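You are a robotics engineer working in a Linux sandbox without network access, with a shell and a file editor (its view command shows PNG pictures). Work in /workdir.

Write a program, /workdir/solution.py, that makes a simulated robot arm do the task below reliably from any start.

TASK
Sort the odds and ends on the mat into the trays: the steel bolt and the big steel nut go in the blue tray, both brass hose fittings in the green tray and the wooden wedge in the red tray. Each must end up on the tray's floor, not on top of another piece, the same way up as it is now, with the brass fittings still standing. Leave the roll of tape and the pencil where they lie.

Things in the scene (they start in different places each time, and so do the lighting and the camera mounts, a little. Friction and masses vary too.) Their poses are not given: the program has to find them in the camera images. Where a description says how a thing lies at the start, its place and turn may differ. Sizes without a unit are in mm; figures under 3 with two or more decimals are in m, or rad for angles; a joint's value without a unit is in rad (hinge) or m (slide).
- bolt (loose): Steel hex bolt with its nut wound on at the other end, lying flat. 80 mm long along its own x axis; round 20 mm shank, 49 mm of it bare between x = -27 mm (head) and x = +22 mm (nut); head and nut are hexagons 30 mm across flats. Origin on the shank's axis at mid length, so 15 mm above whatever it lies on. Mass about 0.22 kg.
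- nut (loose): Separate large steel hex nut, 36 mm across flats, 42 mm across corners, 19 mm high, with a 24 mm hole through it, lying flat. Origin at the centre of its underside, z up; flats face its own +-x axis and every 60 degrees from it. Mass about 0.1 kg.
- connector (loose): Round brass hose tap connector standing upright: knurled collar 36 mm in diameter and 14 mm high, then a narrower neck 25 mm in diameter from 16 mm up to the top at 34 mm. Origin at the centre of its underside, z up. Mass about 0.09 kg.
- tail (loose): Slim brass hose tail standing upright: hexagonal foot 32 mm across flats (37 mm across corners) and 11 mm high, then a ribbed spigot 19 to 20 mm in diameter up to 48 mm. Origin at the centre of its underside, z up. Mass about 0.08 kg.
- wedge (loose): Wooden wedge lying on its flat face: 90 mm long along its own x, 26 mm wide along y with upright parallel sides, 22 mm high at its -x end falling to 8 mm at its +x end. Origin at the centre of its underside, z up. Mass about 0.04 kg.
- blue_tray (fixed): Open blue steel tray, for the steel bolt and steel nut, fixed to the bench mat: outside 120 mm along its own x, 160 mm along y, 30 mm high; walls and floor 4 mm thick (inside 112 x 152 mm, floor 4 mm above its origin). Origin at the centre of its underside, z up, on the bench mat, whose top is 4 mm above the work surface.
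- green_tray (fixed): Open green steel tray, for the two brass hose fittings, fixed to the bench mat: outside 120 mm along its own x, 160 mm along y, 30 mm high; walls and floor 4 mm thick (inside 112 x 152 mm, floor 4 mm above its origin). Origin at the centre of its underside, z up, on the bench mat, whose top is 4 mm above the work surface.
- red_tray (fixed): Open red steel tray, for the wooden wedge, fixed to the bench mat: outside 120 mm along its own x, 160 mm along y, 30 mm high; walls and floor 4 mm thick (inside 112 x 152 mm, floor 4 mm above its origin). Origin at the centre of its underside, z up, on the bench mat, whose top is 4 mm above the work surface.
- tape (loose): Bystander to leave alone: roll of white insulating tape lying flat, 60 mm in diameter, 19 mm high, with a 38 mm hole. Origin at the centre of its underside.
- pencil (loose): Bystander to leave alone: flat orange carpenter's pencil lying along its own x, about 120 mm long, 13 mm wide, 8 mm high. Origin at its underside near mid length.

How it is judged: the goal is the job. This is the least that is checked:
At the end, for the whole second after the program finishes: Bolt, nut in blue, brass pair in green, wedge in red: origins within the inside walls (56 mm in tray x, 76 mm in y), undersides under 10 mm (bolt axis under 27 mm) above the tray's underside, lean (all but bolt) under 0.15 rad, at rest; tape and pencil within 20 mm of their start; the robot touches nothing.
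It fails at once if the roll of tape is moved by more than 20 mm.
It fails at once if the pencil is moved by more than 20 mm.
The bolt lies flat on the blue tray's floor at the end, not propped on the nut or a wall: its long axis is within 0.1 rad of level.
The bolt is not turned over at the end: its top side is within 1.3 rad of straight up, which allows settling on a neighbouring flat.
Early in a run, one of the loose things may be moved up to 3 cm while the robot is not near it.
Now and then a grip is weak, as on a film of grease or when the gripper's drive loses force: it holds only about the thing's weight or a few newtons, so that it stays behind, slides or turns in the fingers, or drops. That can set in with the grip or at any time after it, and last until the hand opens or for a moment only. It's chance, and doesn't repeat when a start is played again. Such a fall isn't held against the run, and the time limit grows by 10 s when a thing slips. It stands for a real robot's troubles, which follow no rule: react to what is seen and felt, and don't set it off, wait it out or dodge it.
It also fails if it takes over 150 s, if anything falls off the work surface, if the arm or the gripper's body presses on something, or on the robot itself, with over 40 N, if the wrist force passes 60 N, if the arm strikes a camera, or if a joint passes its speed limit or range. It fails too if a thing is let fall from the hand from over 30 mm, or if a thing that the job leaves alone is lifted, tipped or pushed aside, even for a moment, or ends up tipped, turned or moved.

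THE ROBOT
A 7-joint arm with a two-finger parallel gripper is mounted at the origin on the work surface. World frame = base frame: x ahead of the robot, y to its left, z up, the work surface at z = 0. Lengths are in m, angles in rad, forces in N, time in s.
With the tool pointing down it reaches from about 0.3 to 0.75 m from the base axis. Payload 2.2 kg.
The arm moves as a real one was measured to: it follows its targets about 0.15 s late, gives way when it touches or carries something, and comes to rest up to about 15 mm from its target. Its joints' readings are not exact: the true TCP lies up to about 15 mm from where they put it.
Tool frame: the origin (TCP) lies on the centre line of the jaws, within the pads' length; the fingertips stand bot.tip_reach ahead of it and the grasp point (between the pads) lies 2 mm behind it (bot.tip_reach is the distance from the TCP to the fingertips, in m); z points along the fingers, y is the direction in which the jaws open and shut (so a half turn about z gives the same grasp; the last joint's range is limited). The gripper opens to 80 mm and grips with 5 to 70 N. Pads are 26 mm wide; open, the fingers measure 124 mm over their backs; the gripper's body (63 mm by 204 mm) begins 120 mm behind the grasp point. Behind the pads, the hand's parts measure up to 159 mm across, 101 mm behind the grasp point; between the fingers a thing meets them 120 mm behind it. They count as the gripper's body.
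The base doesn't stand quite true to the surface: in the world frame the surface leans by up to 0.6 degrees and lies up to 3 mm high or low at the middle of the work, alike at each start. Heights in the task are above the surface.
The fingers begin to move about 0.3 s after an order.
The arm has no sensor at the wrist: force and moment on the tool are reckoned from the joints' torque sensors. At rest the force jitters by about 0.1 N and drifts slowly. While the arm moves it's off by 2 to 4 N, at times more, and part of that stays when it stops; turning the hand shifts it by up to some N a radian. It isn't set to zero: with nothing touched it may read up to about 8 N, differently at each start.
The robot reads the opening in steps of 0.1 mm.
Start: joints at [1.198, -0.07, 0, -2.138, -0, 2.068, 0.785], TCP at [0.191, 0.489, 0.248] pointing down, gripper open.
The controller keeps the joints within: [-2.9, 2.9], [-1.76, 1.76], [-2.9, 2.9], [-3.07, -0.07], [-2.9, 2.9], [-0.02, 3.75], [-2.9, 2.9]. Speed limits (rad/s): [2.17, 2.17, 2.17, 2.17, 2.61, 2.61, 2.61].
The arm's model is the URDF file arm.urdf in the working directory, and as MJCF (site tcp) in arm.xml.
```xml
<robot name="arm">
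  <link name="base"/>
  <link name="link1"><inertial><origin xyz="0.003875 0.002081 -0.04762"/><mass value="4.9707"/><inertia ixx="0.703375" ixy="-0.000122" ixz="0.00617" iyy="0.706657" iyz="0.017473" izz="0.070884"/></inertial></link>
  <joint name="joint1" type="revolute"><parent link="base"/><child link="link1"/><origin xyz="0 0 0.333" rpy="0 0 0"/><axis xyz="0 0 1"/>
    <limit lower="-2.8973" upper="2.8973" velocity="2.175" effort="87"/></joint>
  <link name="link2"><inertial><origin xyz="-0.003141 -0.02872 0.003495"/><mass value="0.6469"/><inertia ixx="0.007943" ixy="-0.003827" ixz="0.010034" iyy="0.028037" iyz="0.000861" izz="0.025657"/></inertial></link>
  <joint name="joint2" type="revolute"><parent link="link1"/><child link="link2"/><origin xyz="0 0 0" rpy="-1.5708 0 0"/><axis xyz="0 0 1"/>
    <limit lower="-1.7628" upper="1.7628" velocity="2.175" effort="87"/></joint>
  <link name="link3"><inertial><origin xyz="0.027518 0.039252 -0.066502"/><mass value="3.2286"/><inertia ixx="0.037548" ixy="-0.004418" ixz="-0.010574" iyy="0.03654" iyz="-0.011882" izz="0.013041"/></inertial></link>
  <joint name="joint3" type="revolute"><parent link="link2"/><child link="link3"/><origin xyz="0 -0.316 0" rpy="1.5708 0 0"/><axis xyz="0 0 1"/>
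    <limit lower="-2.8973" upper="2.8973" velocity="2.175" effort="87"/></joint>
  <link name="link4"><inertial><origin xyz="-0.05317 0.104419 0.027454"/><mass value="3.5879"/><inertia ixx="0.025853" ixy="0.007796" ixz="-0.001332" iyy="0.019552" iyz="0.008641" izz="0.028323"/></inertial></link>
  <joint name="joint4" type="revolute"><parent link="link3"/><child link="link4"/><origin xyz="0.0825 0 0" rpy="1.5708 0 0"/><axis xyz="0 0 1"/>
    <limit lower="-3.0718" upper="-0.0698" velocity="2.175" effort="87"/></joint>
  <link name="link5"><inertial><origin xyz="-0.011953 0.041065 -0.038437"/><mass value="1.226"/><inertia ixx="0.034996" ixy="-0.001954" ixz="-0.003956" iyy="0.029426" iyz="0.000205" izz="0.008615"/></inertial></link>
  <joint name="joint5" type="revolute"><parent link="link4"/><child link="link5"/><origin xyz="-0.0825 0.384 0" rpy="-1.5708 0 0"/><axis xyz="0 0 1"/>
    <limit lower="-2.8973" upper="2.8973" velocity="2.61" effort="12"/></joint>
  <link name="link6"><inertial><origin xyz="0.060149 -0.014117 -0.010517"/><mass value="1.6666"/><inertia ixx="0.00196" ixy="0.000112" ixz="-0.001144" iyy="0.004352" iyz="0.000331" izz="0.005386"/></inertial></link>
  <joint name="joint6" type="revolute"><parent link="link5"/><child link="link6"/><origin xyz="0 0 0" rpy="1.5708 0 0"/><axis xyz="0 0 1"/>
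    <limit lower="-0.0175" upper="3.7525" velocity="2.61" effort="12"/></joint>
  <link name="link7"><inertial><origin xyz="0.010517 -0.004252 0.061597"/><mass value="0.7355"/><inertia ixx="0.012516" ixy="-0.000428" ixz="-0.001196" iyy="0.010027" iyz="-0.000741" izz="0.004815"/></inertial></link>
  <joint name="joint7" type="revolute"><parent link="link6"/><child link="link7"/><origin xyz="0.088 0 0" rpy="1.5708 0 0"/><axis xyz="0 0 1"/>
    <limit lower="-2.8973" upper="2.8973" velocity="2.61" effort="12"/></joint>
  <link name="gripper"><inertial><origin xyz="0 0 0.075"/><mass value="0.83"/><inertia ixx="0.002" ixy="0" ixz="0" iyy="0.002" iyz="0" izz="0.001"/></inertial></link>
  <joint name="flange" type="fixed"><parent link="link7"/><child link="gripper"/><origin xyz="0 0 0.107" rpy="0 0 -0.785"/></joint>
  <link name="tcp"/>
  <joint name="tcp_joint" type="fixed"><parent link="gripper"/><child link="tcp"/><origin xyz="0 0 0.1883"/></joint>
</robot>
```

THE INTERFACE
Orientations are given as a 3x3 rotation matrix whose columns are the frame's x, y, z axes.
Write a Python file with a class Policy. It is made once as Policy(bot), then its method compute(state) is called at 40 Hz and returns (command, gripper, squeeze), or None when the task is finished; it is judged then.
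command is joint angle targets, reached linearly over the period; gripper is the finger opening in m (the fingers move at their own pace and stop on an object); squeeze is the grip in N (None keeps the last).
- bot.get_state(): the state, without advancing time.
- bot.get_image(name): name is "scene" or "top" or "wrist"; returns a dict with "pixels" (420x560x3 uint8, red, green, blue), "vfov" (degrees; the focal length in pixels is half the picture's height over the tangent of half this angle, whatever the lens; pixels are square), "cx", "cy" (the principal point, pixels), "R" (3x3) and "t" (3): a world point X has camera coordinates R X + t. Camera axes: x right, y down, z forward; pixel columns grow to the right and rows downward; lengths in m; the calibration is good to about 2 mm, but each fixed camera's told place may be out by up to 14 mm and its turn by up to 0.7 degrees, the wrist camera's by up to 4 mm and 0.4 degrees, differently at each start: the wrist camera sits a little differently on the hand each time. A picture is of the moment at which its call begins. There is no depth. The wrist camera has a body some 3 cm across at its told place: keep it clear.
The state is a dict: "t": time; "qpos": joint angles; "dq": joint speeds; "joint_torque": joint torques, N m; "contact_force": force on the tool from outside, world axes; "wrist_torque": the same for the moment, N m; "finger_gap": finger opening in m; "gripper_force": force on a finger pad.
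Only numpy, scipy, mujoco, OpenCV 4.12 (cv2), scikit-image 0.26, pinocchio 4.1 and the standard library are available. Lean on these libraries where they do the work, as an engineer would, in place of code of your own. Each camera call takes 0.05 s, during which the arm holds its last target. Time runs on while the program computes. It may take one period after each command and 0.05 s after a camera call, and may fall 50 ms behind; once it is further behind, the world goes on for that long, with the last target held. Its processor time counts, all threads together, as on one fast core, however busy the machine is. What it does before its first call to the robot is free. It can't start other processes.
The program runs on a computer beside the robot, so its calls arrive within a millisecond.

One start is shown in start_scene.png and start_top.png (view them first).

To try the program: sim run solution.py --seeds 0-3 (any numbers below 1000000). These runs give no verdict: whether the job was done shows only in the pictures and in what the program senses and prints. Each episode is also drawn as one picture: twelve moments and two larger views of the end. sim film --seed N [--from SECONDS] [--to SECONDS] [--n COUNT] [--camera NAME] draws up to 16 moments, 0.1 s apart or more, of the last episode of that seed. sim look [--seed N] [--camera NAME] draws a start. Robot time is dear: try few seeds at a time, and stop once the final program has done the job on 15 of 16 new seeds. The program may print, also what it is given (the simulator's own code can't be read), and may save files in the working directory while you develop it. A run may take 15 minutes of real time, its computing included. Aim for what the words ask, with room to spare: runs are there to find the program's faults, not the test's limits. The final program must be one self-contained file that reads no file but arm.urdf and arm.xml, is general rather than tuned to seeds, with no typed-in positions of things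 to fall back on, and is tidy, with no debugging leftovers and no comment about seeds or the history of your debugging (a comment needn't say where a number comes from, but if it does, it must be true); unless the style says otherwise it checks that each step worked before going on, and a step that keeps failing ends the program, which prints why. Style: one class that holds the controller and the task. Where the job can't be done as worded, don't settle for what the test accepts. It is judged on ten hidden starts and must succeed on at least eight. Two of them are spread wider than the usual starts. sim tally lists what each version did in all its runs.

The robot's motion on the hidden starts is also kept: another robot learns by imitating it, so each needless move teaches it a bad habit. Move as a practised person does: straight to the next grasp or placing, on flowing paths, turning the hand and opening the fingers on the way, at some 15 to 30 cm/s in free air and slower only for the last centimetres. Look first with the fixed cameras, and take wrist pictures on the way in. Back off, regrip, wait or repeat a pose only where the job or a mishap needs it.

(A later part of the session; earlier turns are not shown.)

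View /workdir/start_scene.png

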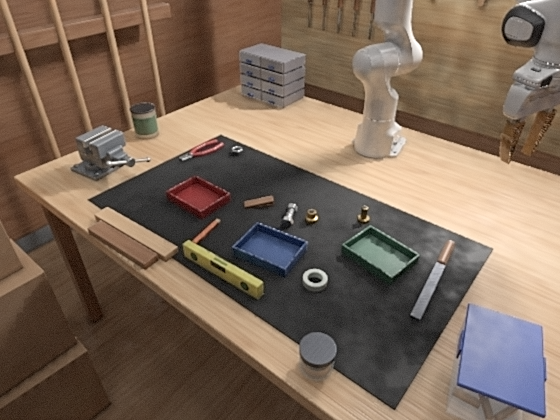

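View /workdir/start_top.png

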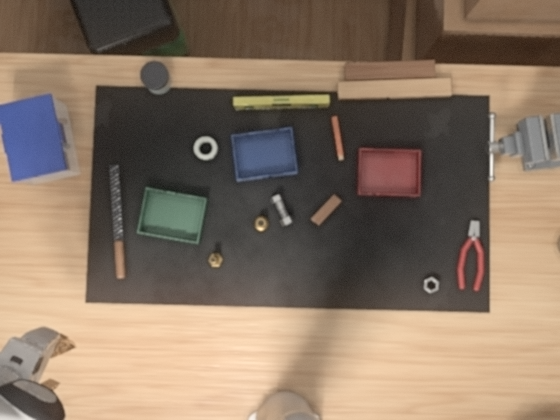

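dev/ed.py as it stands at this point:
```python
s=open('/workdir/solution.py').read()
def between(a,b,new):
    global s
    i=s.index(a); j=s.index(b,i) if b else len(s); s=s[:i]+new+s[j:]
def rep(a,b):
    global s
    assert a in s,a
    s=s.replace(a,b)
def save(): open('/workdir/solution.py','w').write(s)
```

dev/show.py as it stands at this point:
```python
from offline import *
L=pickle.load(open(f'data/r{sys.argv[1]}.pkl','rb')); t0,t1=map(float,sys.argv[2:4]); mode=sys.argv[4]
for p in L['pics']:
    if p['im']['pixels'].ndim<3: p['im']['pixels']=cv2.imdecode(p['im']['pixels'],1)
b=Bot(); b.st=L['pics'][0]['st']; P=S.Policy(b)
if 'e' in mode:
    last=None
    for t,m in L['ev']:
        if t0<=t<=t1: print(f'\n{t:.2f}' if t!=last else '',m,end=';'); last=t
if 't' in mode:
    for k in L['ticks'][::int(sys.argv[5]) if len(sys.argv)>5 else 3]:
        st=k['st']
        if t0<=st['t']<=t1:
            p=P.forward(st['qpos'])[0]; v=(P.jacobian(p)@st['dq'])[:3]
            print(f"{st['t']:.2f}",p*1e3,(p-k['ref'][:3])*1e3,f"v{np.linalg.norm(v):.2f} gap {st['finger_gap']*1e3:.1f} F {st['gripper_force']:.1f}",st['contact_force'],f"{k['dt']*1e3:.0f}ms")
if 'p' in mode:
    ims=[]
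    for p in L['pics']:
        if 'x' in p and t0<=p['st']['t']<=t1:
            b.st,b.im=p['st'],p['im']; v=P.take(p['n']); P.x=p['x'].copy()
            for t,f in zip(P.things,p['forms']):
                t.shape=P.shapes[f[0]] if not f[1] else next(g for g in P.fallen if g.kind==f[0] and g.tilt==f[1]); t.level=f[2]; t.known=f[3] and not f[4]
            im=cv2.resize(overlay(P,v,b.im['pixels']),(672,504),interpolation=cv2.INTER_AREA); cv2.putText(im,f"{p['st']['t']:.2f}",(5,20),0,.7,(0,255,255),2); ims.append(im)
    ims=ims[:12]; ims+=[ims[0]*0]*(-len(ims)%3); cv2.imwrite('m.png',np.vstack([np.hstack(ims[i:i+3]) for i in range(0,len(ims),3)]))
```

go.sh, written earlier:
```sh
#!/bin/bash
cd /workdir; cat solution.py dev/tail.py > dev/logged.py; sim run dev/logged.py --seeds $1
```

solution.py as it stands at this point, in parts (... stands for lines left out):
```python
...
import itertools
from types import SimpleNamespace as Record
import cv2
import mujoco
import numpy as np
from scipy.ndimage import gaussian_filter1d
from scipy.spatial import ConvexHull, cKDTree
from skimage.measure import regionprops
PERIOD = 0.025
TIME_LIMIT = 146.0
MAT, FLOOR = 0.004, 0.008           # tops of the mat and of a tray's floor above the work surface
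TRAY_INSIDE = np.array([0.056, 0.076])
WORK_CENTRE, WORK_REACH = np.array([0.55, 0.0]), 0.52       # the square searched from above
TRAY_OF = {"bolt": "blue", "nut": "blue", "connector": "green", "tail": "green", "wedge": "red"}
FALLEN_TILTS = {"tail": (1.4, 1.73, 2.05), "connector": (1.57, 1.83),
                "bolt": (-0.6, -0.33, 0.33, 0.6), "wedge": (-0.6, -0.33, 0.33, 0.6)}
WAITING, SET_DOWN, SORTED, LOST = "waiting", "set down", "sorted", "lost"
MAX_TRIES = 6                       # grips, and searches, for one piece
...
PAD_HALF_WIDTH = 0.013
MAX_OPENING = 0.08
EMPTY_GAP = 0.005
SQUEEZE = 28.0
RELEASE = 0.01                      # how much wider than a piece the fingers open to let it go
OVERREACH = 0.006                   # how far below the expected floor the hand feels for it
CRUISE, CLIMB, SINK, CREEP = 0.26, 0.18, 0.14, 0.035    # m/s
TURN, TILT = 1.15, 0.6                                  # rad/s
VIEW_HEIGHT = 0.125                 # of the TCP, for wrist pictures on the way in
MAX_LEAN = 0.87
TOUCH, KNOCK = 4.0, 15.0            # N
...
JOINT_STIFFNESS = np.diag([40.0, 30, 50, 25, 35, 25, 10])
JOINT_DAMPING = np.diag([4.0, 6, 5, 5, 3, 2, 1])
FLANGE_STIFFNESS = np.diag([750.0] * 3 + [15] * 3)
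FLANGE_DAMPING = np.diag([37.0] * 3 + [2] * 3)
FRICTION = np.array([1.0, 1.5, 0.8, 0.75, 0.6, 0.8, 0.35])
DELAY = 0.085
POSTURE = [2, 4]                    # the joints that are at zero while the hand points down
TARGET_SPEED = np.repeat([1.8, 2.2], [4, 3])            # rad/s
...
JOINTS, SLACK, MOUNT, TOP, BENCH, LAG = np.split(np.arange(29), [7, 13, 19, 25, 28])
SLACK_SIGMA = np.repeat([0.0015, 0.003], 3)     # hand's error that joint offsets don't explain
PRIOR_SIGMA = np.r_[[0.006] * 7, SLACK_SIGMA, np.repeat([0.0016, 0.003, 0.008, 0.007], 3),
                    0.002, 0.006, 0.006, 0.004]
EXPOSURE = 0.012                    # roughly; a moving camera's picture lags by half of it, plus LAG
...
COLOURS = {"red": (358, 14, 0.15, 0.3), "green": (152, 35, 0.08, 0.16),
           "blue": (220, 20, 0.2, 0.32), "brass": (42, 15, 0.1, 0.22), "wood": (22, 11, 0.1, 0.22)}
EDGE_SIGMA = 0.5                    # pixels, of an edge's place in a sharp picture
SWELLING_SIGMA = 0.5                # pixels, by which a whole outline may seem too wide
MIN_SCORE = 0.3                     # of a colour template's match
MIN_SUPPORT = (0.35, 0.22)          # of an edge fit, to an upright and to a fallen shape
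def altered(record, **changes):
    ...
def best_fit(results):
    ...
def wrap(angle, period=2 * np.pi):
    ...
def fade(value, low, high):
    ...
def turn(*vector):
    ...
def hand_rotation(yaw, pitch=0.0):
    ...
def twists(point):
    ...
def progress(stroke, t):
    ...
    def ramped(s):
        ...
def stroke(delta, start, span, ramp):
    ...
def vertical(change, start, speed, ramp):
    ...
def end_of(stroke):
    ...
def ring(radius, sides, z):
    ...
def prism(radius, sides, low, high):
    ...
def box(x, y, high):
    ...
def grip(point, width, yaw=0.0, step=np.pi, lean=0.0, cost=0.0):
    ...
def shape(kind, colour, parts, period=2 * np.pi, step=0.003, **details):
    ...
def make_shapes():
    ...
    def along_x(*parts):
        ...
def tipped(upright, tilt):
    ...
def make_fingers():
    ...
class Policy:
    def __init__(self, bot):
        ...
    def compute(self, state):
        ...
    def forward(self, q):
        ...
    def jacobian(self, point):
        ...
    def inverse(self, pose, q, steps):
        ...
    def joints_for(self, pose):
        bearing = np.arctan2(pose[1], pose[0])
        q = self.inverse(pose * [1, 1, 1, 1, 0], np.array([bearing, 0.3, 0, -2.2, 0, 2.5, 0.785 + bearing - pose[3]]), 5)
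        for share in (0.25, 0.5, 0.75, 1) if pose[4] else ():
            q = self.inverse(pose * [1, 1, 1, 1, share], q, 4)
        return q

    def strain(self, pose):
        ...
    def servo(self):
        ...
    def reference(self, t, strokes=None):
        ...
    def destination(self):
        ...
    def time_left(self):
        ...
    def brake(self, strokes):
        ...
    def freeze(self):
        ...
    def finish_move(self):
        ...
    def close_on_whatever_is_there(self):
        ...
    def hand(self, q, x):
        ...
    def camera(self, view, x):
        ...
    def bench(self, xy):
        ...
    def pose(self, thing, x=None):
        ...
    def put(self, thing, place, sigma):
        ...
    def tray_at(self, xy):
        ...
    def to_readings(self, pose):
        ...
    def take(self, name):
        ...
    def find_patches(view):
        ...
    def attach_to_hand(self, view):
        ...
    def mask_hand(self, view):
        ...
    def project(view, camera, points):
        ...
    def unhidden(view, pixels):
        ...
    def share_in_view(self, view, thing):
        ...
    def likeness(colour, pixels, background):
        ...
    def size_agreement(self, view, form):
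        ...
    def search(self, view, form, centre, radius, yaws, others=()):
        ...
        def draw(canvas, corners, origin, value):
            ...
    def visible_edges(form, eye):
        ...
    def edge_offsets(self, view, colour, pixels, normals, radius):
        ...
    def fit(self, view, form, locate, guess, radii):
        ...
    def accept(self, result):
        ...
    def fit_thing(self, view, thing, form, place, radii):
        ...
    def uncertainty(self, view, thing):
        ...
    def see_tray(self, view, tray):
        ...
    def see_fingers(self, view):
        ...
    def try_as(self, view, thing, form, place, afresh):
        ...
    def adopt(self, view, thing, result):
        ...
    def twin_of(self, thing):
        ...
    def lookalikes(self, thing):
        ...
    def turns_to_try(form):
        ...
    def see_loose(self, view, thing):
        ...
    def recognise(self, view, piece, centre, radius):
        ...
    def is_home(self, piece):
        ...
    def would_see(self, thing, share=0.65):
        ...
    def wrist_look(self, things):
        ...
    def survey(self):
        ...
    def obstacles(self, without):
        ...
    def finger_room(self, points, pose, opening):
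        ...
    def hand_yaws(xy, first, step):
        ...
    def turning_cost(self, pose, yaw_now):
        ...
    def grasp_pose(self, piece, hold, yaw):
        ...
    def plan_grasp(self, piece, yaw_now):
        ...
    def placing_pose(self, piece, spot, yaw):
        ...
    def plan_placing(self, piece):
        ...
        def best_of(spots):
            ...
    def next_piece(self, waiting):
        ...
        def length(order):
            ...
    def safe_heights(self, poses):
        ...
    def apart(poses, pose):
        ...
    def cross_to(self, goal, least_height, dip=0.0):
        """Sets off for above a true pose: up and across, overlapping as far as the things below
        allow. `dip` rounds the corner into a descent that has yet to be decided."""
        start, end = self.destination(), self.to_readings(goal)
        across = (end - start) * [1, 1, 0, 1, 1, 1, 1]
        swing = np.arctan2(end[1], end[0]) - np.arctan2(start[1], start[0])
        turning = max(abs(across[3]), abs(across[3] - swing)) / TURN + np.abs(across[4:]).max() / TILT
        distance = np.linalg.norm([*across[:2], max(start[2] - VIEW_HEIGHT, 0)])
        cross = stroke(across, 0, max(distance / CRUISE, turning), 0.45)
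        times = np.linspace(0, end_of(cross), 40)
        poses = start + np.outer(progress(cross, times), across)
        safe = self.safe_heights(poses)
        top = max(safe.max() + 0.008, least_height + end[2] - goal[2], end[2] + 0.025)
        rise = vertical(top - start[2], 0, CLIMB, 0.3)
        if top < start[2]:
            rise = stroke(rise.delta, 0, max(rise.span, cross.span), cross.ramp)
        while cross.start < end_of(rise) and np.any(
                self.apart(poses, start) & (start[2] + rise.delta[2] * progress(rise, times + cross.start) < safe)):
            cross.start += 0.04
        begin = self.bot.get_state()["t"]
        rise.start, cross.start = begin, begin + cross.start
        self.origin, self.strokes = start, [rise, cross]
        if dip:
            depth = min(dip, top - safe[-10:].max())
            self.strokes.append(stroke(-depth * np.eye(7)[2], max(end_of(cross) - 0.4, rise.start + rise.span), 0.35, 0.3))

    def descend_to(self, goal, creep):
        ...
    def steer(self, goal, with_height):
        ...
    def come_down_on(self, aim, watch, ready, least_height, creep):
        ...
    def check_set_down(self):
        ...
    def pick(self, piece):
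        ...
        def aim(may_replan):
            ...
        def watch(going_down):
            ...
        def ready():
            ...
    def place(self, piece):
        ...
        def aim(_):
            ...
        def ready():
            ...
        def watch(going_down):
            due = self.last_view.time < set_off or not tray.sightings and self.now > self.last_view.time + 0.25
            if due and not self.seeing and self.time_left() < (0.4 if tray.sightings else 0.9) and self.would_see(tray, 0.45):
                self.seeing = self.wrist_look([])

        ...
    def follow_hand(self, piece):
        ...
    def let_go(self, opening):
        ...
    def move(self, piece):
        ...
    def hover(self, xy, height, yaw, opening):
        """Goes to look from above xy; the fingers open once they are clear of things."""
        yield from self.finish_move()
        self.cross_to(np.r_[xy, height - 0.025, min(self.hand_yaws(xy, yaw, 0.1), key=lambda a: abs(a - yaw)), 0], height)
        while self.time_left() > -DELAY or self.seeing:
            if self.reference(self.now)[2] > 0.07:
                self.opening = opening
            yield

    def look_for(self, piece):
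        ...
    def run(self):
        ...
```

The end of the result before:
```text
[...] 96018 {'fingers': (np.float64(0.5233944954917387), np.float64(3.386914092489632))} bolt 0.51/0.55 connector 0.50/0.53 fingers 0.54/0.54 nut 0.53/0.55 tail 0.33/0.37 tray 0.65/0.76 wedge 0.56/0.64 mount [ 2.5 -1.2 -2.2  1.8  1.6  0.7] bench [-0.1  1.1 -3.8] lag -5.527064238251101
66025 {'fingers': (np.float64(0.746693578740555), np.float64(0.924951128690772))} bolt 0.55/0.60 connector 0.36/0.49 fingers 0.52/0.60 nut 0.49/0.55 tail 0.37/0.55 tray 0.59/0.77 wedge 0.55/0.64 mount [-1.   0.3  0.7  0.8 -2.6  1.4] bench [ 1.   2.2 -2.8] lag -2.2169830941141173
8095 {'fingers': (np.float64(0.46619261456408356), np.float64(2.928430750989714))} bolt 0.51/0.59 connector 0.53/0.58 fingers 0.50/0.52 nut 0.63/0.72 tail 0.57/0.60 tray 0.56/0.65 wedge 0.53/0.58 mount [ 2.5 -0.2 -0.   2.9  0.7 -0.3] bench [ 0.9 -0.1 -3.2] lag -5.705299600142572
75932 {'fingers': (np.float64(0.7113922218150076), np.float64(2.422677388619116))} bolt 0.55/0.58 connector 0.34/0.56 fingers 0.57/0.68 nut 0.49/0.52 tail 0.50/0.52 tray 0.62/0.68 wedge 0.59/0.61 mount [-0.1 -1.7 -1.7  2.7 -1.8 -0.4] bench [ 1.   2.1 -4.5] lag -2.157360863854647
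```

```bash
cd /workdir && export OMP_NUM_THREADS=1 && cat > dev/e1.py <<'E'
from ed import *
rep('''        q = self.inverse(pose * [1, 1, 1, 1, 0], np.array([bearing, 0.3, 0, -2.2, 0, 2.5, 0.785 + bearing - pose[3]]), 5)
''','''        guess = np.array([bearing, 0.3, 0, -2.2, 0, 2.5, 0.785 + bearing - pose[3]])
        q = self.inverse(pose * [1, 1, 1, 1, 0], guess, 5)
''')
rep('''            self.strokes.append(stroke(-depth * np.eye(7)[2], max(end_of(cross) - 0.4, rise.start + rise.span), 0.35, 0.3))
''','''            late = max(end_of(cross) - 0.4, rise.start + rise.span)
            self.strokes.append(stroke(-depth * np.eye(7)[2], late, 0.35, 0.3))
''')
rep('''            if due and not self.seeing and self.time_left() < (0.4 if tray.sightings else 0.9) and self.would_see(tray, 0.45):
''','''            arriving = self.time_left() < (0.4 if tray.sightings else 0.9)
            if due and arriving and not self.seeing and self.would_see(tray, 0.45):
''')
rep('''        self.cross_to(np.r_[xy, height - 0.025, min(self.hand_yaws(xy, yaw, 0.1), key=lambda a: abs(a - yaw)), 0], height)
''','''        reachable = min(self.hand_yaws(xy, yaw, 0.1), key=lambda angle: abs(angle - yaw))
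        self.cross_to(np.r_[xy, height - 0.025, reachable, 0], height)
''')
save()
E
(cd dev && python e1.py); cat dev/tail.py dev/ends.py dev/speed.py; dev/go.sh 14-15
```

```text


import pickle, time, zlib
Base = Policy
class Policy(Base):
    def __init__(s, bot):
        s.L=dict(ticks=[],pics=[],ev=[]); gi=bot.get_image
        class B:
            tip_reach=bot.tip_reach
            def get_state(_): return bot.get_state()
            def get_image(_,n):
                st=bot.get_state(); im=gi(n); s.L['pics'].append(dict(n=n,st=st,im=im)); return im
        super().__init__(B())
    def ev(s,m,show=True):
        s.L['ev'].append((s.now,m))
        if show: print(f'{s.now:.2f} {m}')
    def take(s,n):
        s.view=super().take(n); return s.view
    def fit(s,view,form,*a,**k):
        r=super().fit(view,form,*a,**k); s.ev(f'fit {form.kind}{form.tilt or str()} '+(f'{r.support:.2f}/{r.surprise:.0f}' if r else 'none'),False); return r
    def search(s,view,form,*a,**k):
        r=super().search(view,form,*a,**k); s.ev(f'search {form.kind}{form.tilt or str()} {r[0]:.2f}',False); return r
    def steer(s,g,h):
        s.ev(f'steer {((s.to_readings(g)-s.destination())*1e3).round(0)}',False); return super().steer(g,h)
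    def freeze(s):
        d=(s.forward(s.state["qpos"])[0][2]-s.destination()[2])*1e3
        s.ev(f'  touch {d:.1f} above goal',not (s.held and 3<d<9)); super().freeze()
    def pick(s,p,*a):
        r=yield from super().pick(p,*a); h,R,_=s.hand(s.state['qpos'],s.x); e=R.T@(s.pose(p)[0]-h)
        s.ev(f'pick {p.shape.kind} {r} seen {p.sightings} gap {s.state["finger_gap"]*1e3:.1f} F {s.state["gripper_force"]:.0f} inhand {(e*1e3).round(1)}'); return r
    def recognise(s,v,p,*a):
        r=super().recognise(v,p,*a); s.ev(f'recognise {p.shape.kind} {v.name} {r} tilt {p.shape.tilt} at {s.x[p.index].round(3)} {s.tray_at(s.x[p.index[:2]])}'); return r
    def plan_placing(s,p):
        r=super().plan_placing(p); s.ev(f'  placing room {r.room*1e3:.0f} spot {r.spot} cost {r.cost:.1f}',r.room<.008); return r
    def place(s,p,*a):
        r=yield from super().place(p,*a); s.ev(f'place {p.shape.kind} {r}',not r); return r
    def compute(s,st):
        t=time.process_time(); r=super().compute(st); dt=time.process_time()-t
        s.L['ticks'].append(dict(st=st,r=r,ref=s.reference(st['t']-DELAY),dt=dt,held=s.held.shape.kind if s.held else None))
        if s.L['pics']: s.L['pics'][-1].update(x=s.x.copy(),forms=[(t.shape.kind,t.shape.tilt,t.level,t.known,t is s.held) for t in s.things])
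        if r is None:
            s.L['pics'].append(dict(n='end',im=s.bot.get_image('wrist'))); s.L['pics'].pop(-2)
            for p in s.L['pics']: p['im']=dict(p['im'],pixels=cv2.imencode('.png',p['im']['pixels'])[1])
            s.L['pics']=s.L['pics'][:70]
            f=f"data/r{zlib.crc32(s.L['pics'][1]['im']['R'].tobytes())%100000}.pkl"; pickle.dump(s.L,open(f,'wb'))
            print(f,'pics',len(s.L['pics']),'bench',(s.x[BENCH]*1e3).round(1),'mount',(s.x[MOUNT]*1e3).round(1))
        return r
import sys,cv2,glob,numpy as np,os
a=[]
for s in range(int(sys.argv[1]),int(sys.argv[2])+1):
    f=max(glob.glob(f'pics/film_*_{s}.png'),key=os.path.getmtime); im=cv2.imread(f); t=im[675:,600:]
    sc=cv2.resize(im[450:675,900:][50:200,20:280],None,fx=2,fy=2,interpolation=cv2.INTER_CUBIC)
    x=np.hstack([t[60:360,80:540],sc]); cv2.putText(x,str(s),(5,25),0,.9,(0,0,255),2); a.append(x)
a+=[a[0]*0]*(len(a)%2); cv2.imwrite('m2.png',np.vstack([np.hstack(a[i:i+2]) for i in range(0,len(a),2)]))
from offline import *
L=pickle.load(open(f'data/r{sys.argv[1]}.pkl','rb')); b=Bot(); b.st=L['pics'][0]['st']; P=S.Policy(b)
im=np.full((900,1800,3),255,'u1'); T=L['ticks']; t=np.array([k['st']['t'] for k in T]); D=[]
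for k in T:
    p=P.forward(k['st']['qpos'])[0]; D.append((np.linalg.norm((P.jacobian(p)@k['st']['dq'])[:3]),p[2]*2,k['st']['finger_gap']*2))
D=np.array(D)
for row in range(3):
    y0=290+300*row
    for v in (0,.1,.2,.3): cv2.line(im,(0,int(y0-v*800)),(1800,int(y0-v*800)),(200,200,200))
    for s in range(13): cv2.putText(im,str(s+12*row),(150*s,y0+10),0,.4,(0,0,0))
    for c,col in enumerate([(0,0,255),(255,0,0),(0,160,0)]): cv2.polylines(im,[np.c_[(t-12*row)*150,y0-D[:,c]*800].astype('i4')],False,col,1,cv2.LINE_AA)
    for p in L['pics']:
        if 'st' in p: cv2.circle(im,(int((p['st']['t']-12*row)*150),y0),3,(0,0,0),-1)
cv2.imwrite('m.png',im); print(sorted([round(k['dt']*1e3) for k in T])[-15:])
seed 14: ran (34.1 s, 0.65 s of it while the program computed)
  peaks (forces smoothed over 0.04 s; joint_speed as a share of its limit): {'wrist_N': 7.63, 'joint_speed': 0.59}
  printed:
    3.45 pick nut True seen 4 gap 33.8 F 28 inhand [-0.   1.1 22.3]
    8.47 pick tail True seen 2 gap 16.2 F 28 inhand [-0.5  0.4 34.8]
    14.20 pick connector True seen 2 gap 21.6 F 28 inhand [-1.  -0.4 37.3]
    19.52 pick wedge True seen 4 gap 23.7 F 28 inhand [-0.7 -0.7 21. ]
    24.90 pick bolt True seen 3 gap 17.1 F 28 inhand [ 0.1  0.4 22. ]
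    25.23 place bolt False
    No hold on the bolt at 25.2 s; looking for it.
    26.68 recognise bolt wrist True tilt 0.0 at [0.445 0.02  4.108] None
    28.62 pick bolt True seen 6 gap 15.9 F 28 inhand [ 0.   0.5 22.2]
    All five pieces were seen in their trays.
    data/r64696.pkl pics 31 bench [ 0.7  1.  -3.9] mount [-0.9 -1.3 -0.   0.7  1.3  1.8]
seed 15: ran (32.55 s, 0.53 s of it while the program computed)
  peaks (forces smoothed over 0.04 s; joint_speed as a share of its limit): {'wrist_N': 7.53, 'joint_speed': 0.52}
  printed:
    3.60 pick connector True seen 4 gap 21.7 F 28 inhand [ 0.   0.6 37.5]
    9.12 pick tail True seen 2 gap 16.2 F 28 inhand [ 0.   0.3 35.2]
    14.35 pick wedge True seen 2 gap 23.5 F 29 inhand [-1.1 -0.3 21.3]
    21.60 pick bolt True seen 3 gap 17.1 F 28 inhand [-0.1  0.1 22.4]
    27.05 pick nut True seen 3 gap 33.7 F 28 inhand [-0.7 -0.8 22.3]
    All five pieces were seen in their trays.
    data/r65415.pkl pics 28 bench [ 0.8  4.  -5.4] mount [3.  0.9 1.2 3.8 4.6 0.5]
seed 14 drawn, picture: /workdir/pics/film_25_14.png
seed 15 drawn, picture: /workdir/pics/film_25_15.png
2 run
```

```bash
cd /workdir && export OMP_NUM_THREADS=1 && python dev/ends.py 14 15; python dev/speed.py 65415; python dev/show.py 64696 23 30 e | head -60
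```

View /workdir/m2.png

View /workdir/m.png

```text
[15, 15, 16, 16, 16, 17, 18, 18, 19, 21, 24, 34, 35, 43, 352]

23.00 steer [ -2.  -3. -74. -11.   0.   0.   0.];
23.30 fit green 0.55/0; fit red 0.65/0; search bolt 0.46;
23.38 fit bolt 0.68/0; fit bolt 0.46/2;
23.40 steer [ -0.   0. -74.  -2.   0.   0.   0.];
23.70 fit red 0.71/1; search bolt 0.52;
23.77 fit bolt 0.67/0; fit bolt 0.42/4;
23.80 steer [-1.  0.  0.  0.  0.  0.  0.];
24.90 pick bolt True seen 3 gap 17.1 F 28 inhand [ 0.1  0.4 22. ];   placing room 10 spot (0, 0.036) cost 2.0;
25.23 place bolt False;
26.68 fit red 0.67/0; search bolt 0.54; fit bolt 0.50/0; fit bolt 0.61/0; search bolt-0.6 0.47; fit bolt-0.6 0.26/0; fit bolt-0.6 0.14/0; search bolt-0.33 0.49; fit bolt-0.33 0.38/1; fit bolt-0.33 0.35/0; search bolt0.33 0.50; fit bolt0.33 0.36/0; fit bolt0.33 0.34/0; search bolt0.6 0.47; fit bolt0.6 0.28/0; fit bolt0.6 0.21/0; recognise bolt wrist True tilt 0.0 at [0.445 0.02  4.108] None;
27.07 fit red 0.69/0; search bolt 0.54;
27.14 fit bolt 0.63/0; fit bolt 0.33/1;
27.17 steer [ -0.   0. -74.  -2.   0.   0.   0.];
27.47 fit red 0.73/0; search bolt 0.51;
27.54 fit bolt 0.66/0; fit bolt 0.36/3;
27.57 steer [-0.  0. -0. -0.  0.  0.  0.];
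28.62 pick bolt True seen 6 gap 15.9 F 28 inhand [ 0.   0.5 22.2];   placing room 10 spot (0, 0.036) cost 2.0;
```

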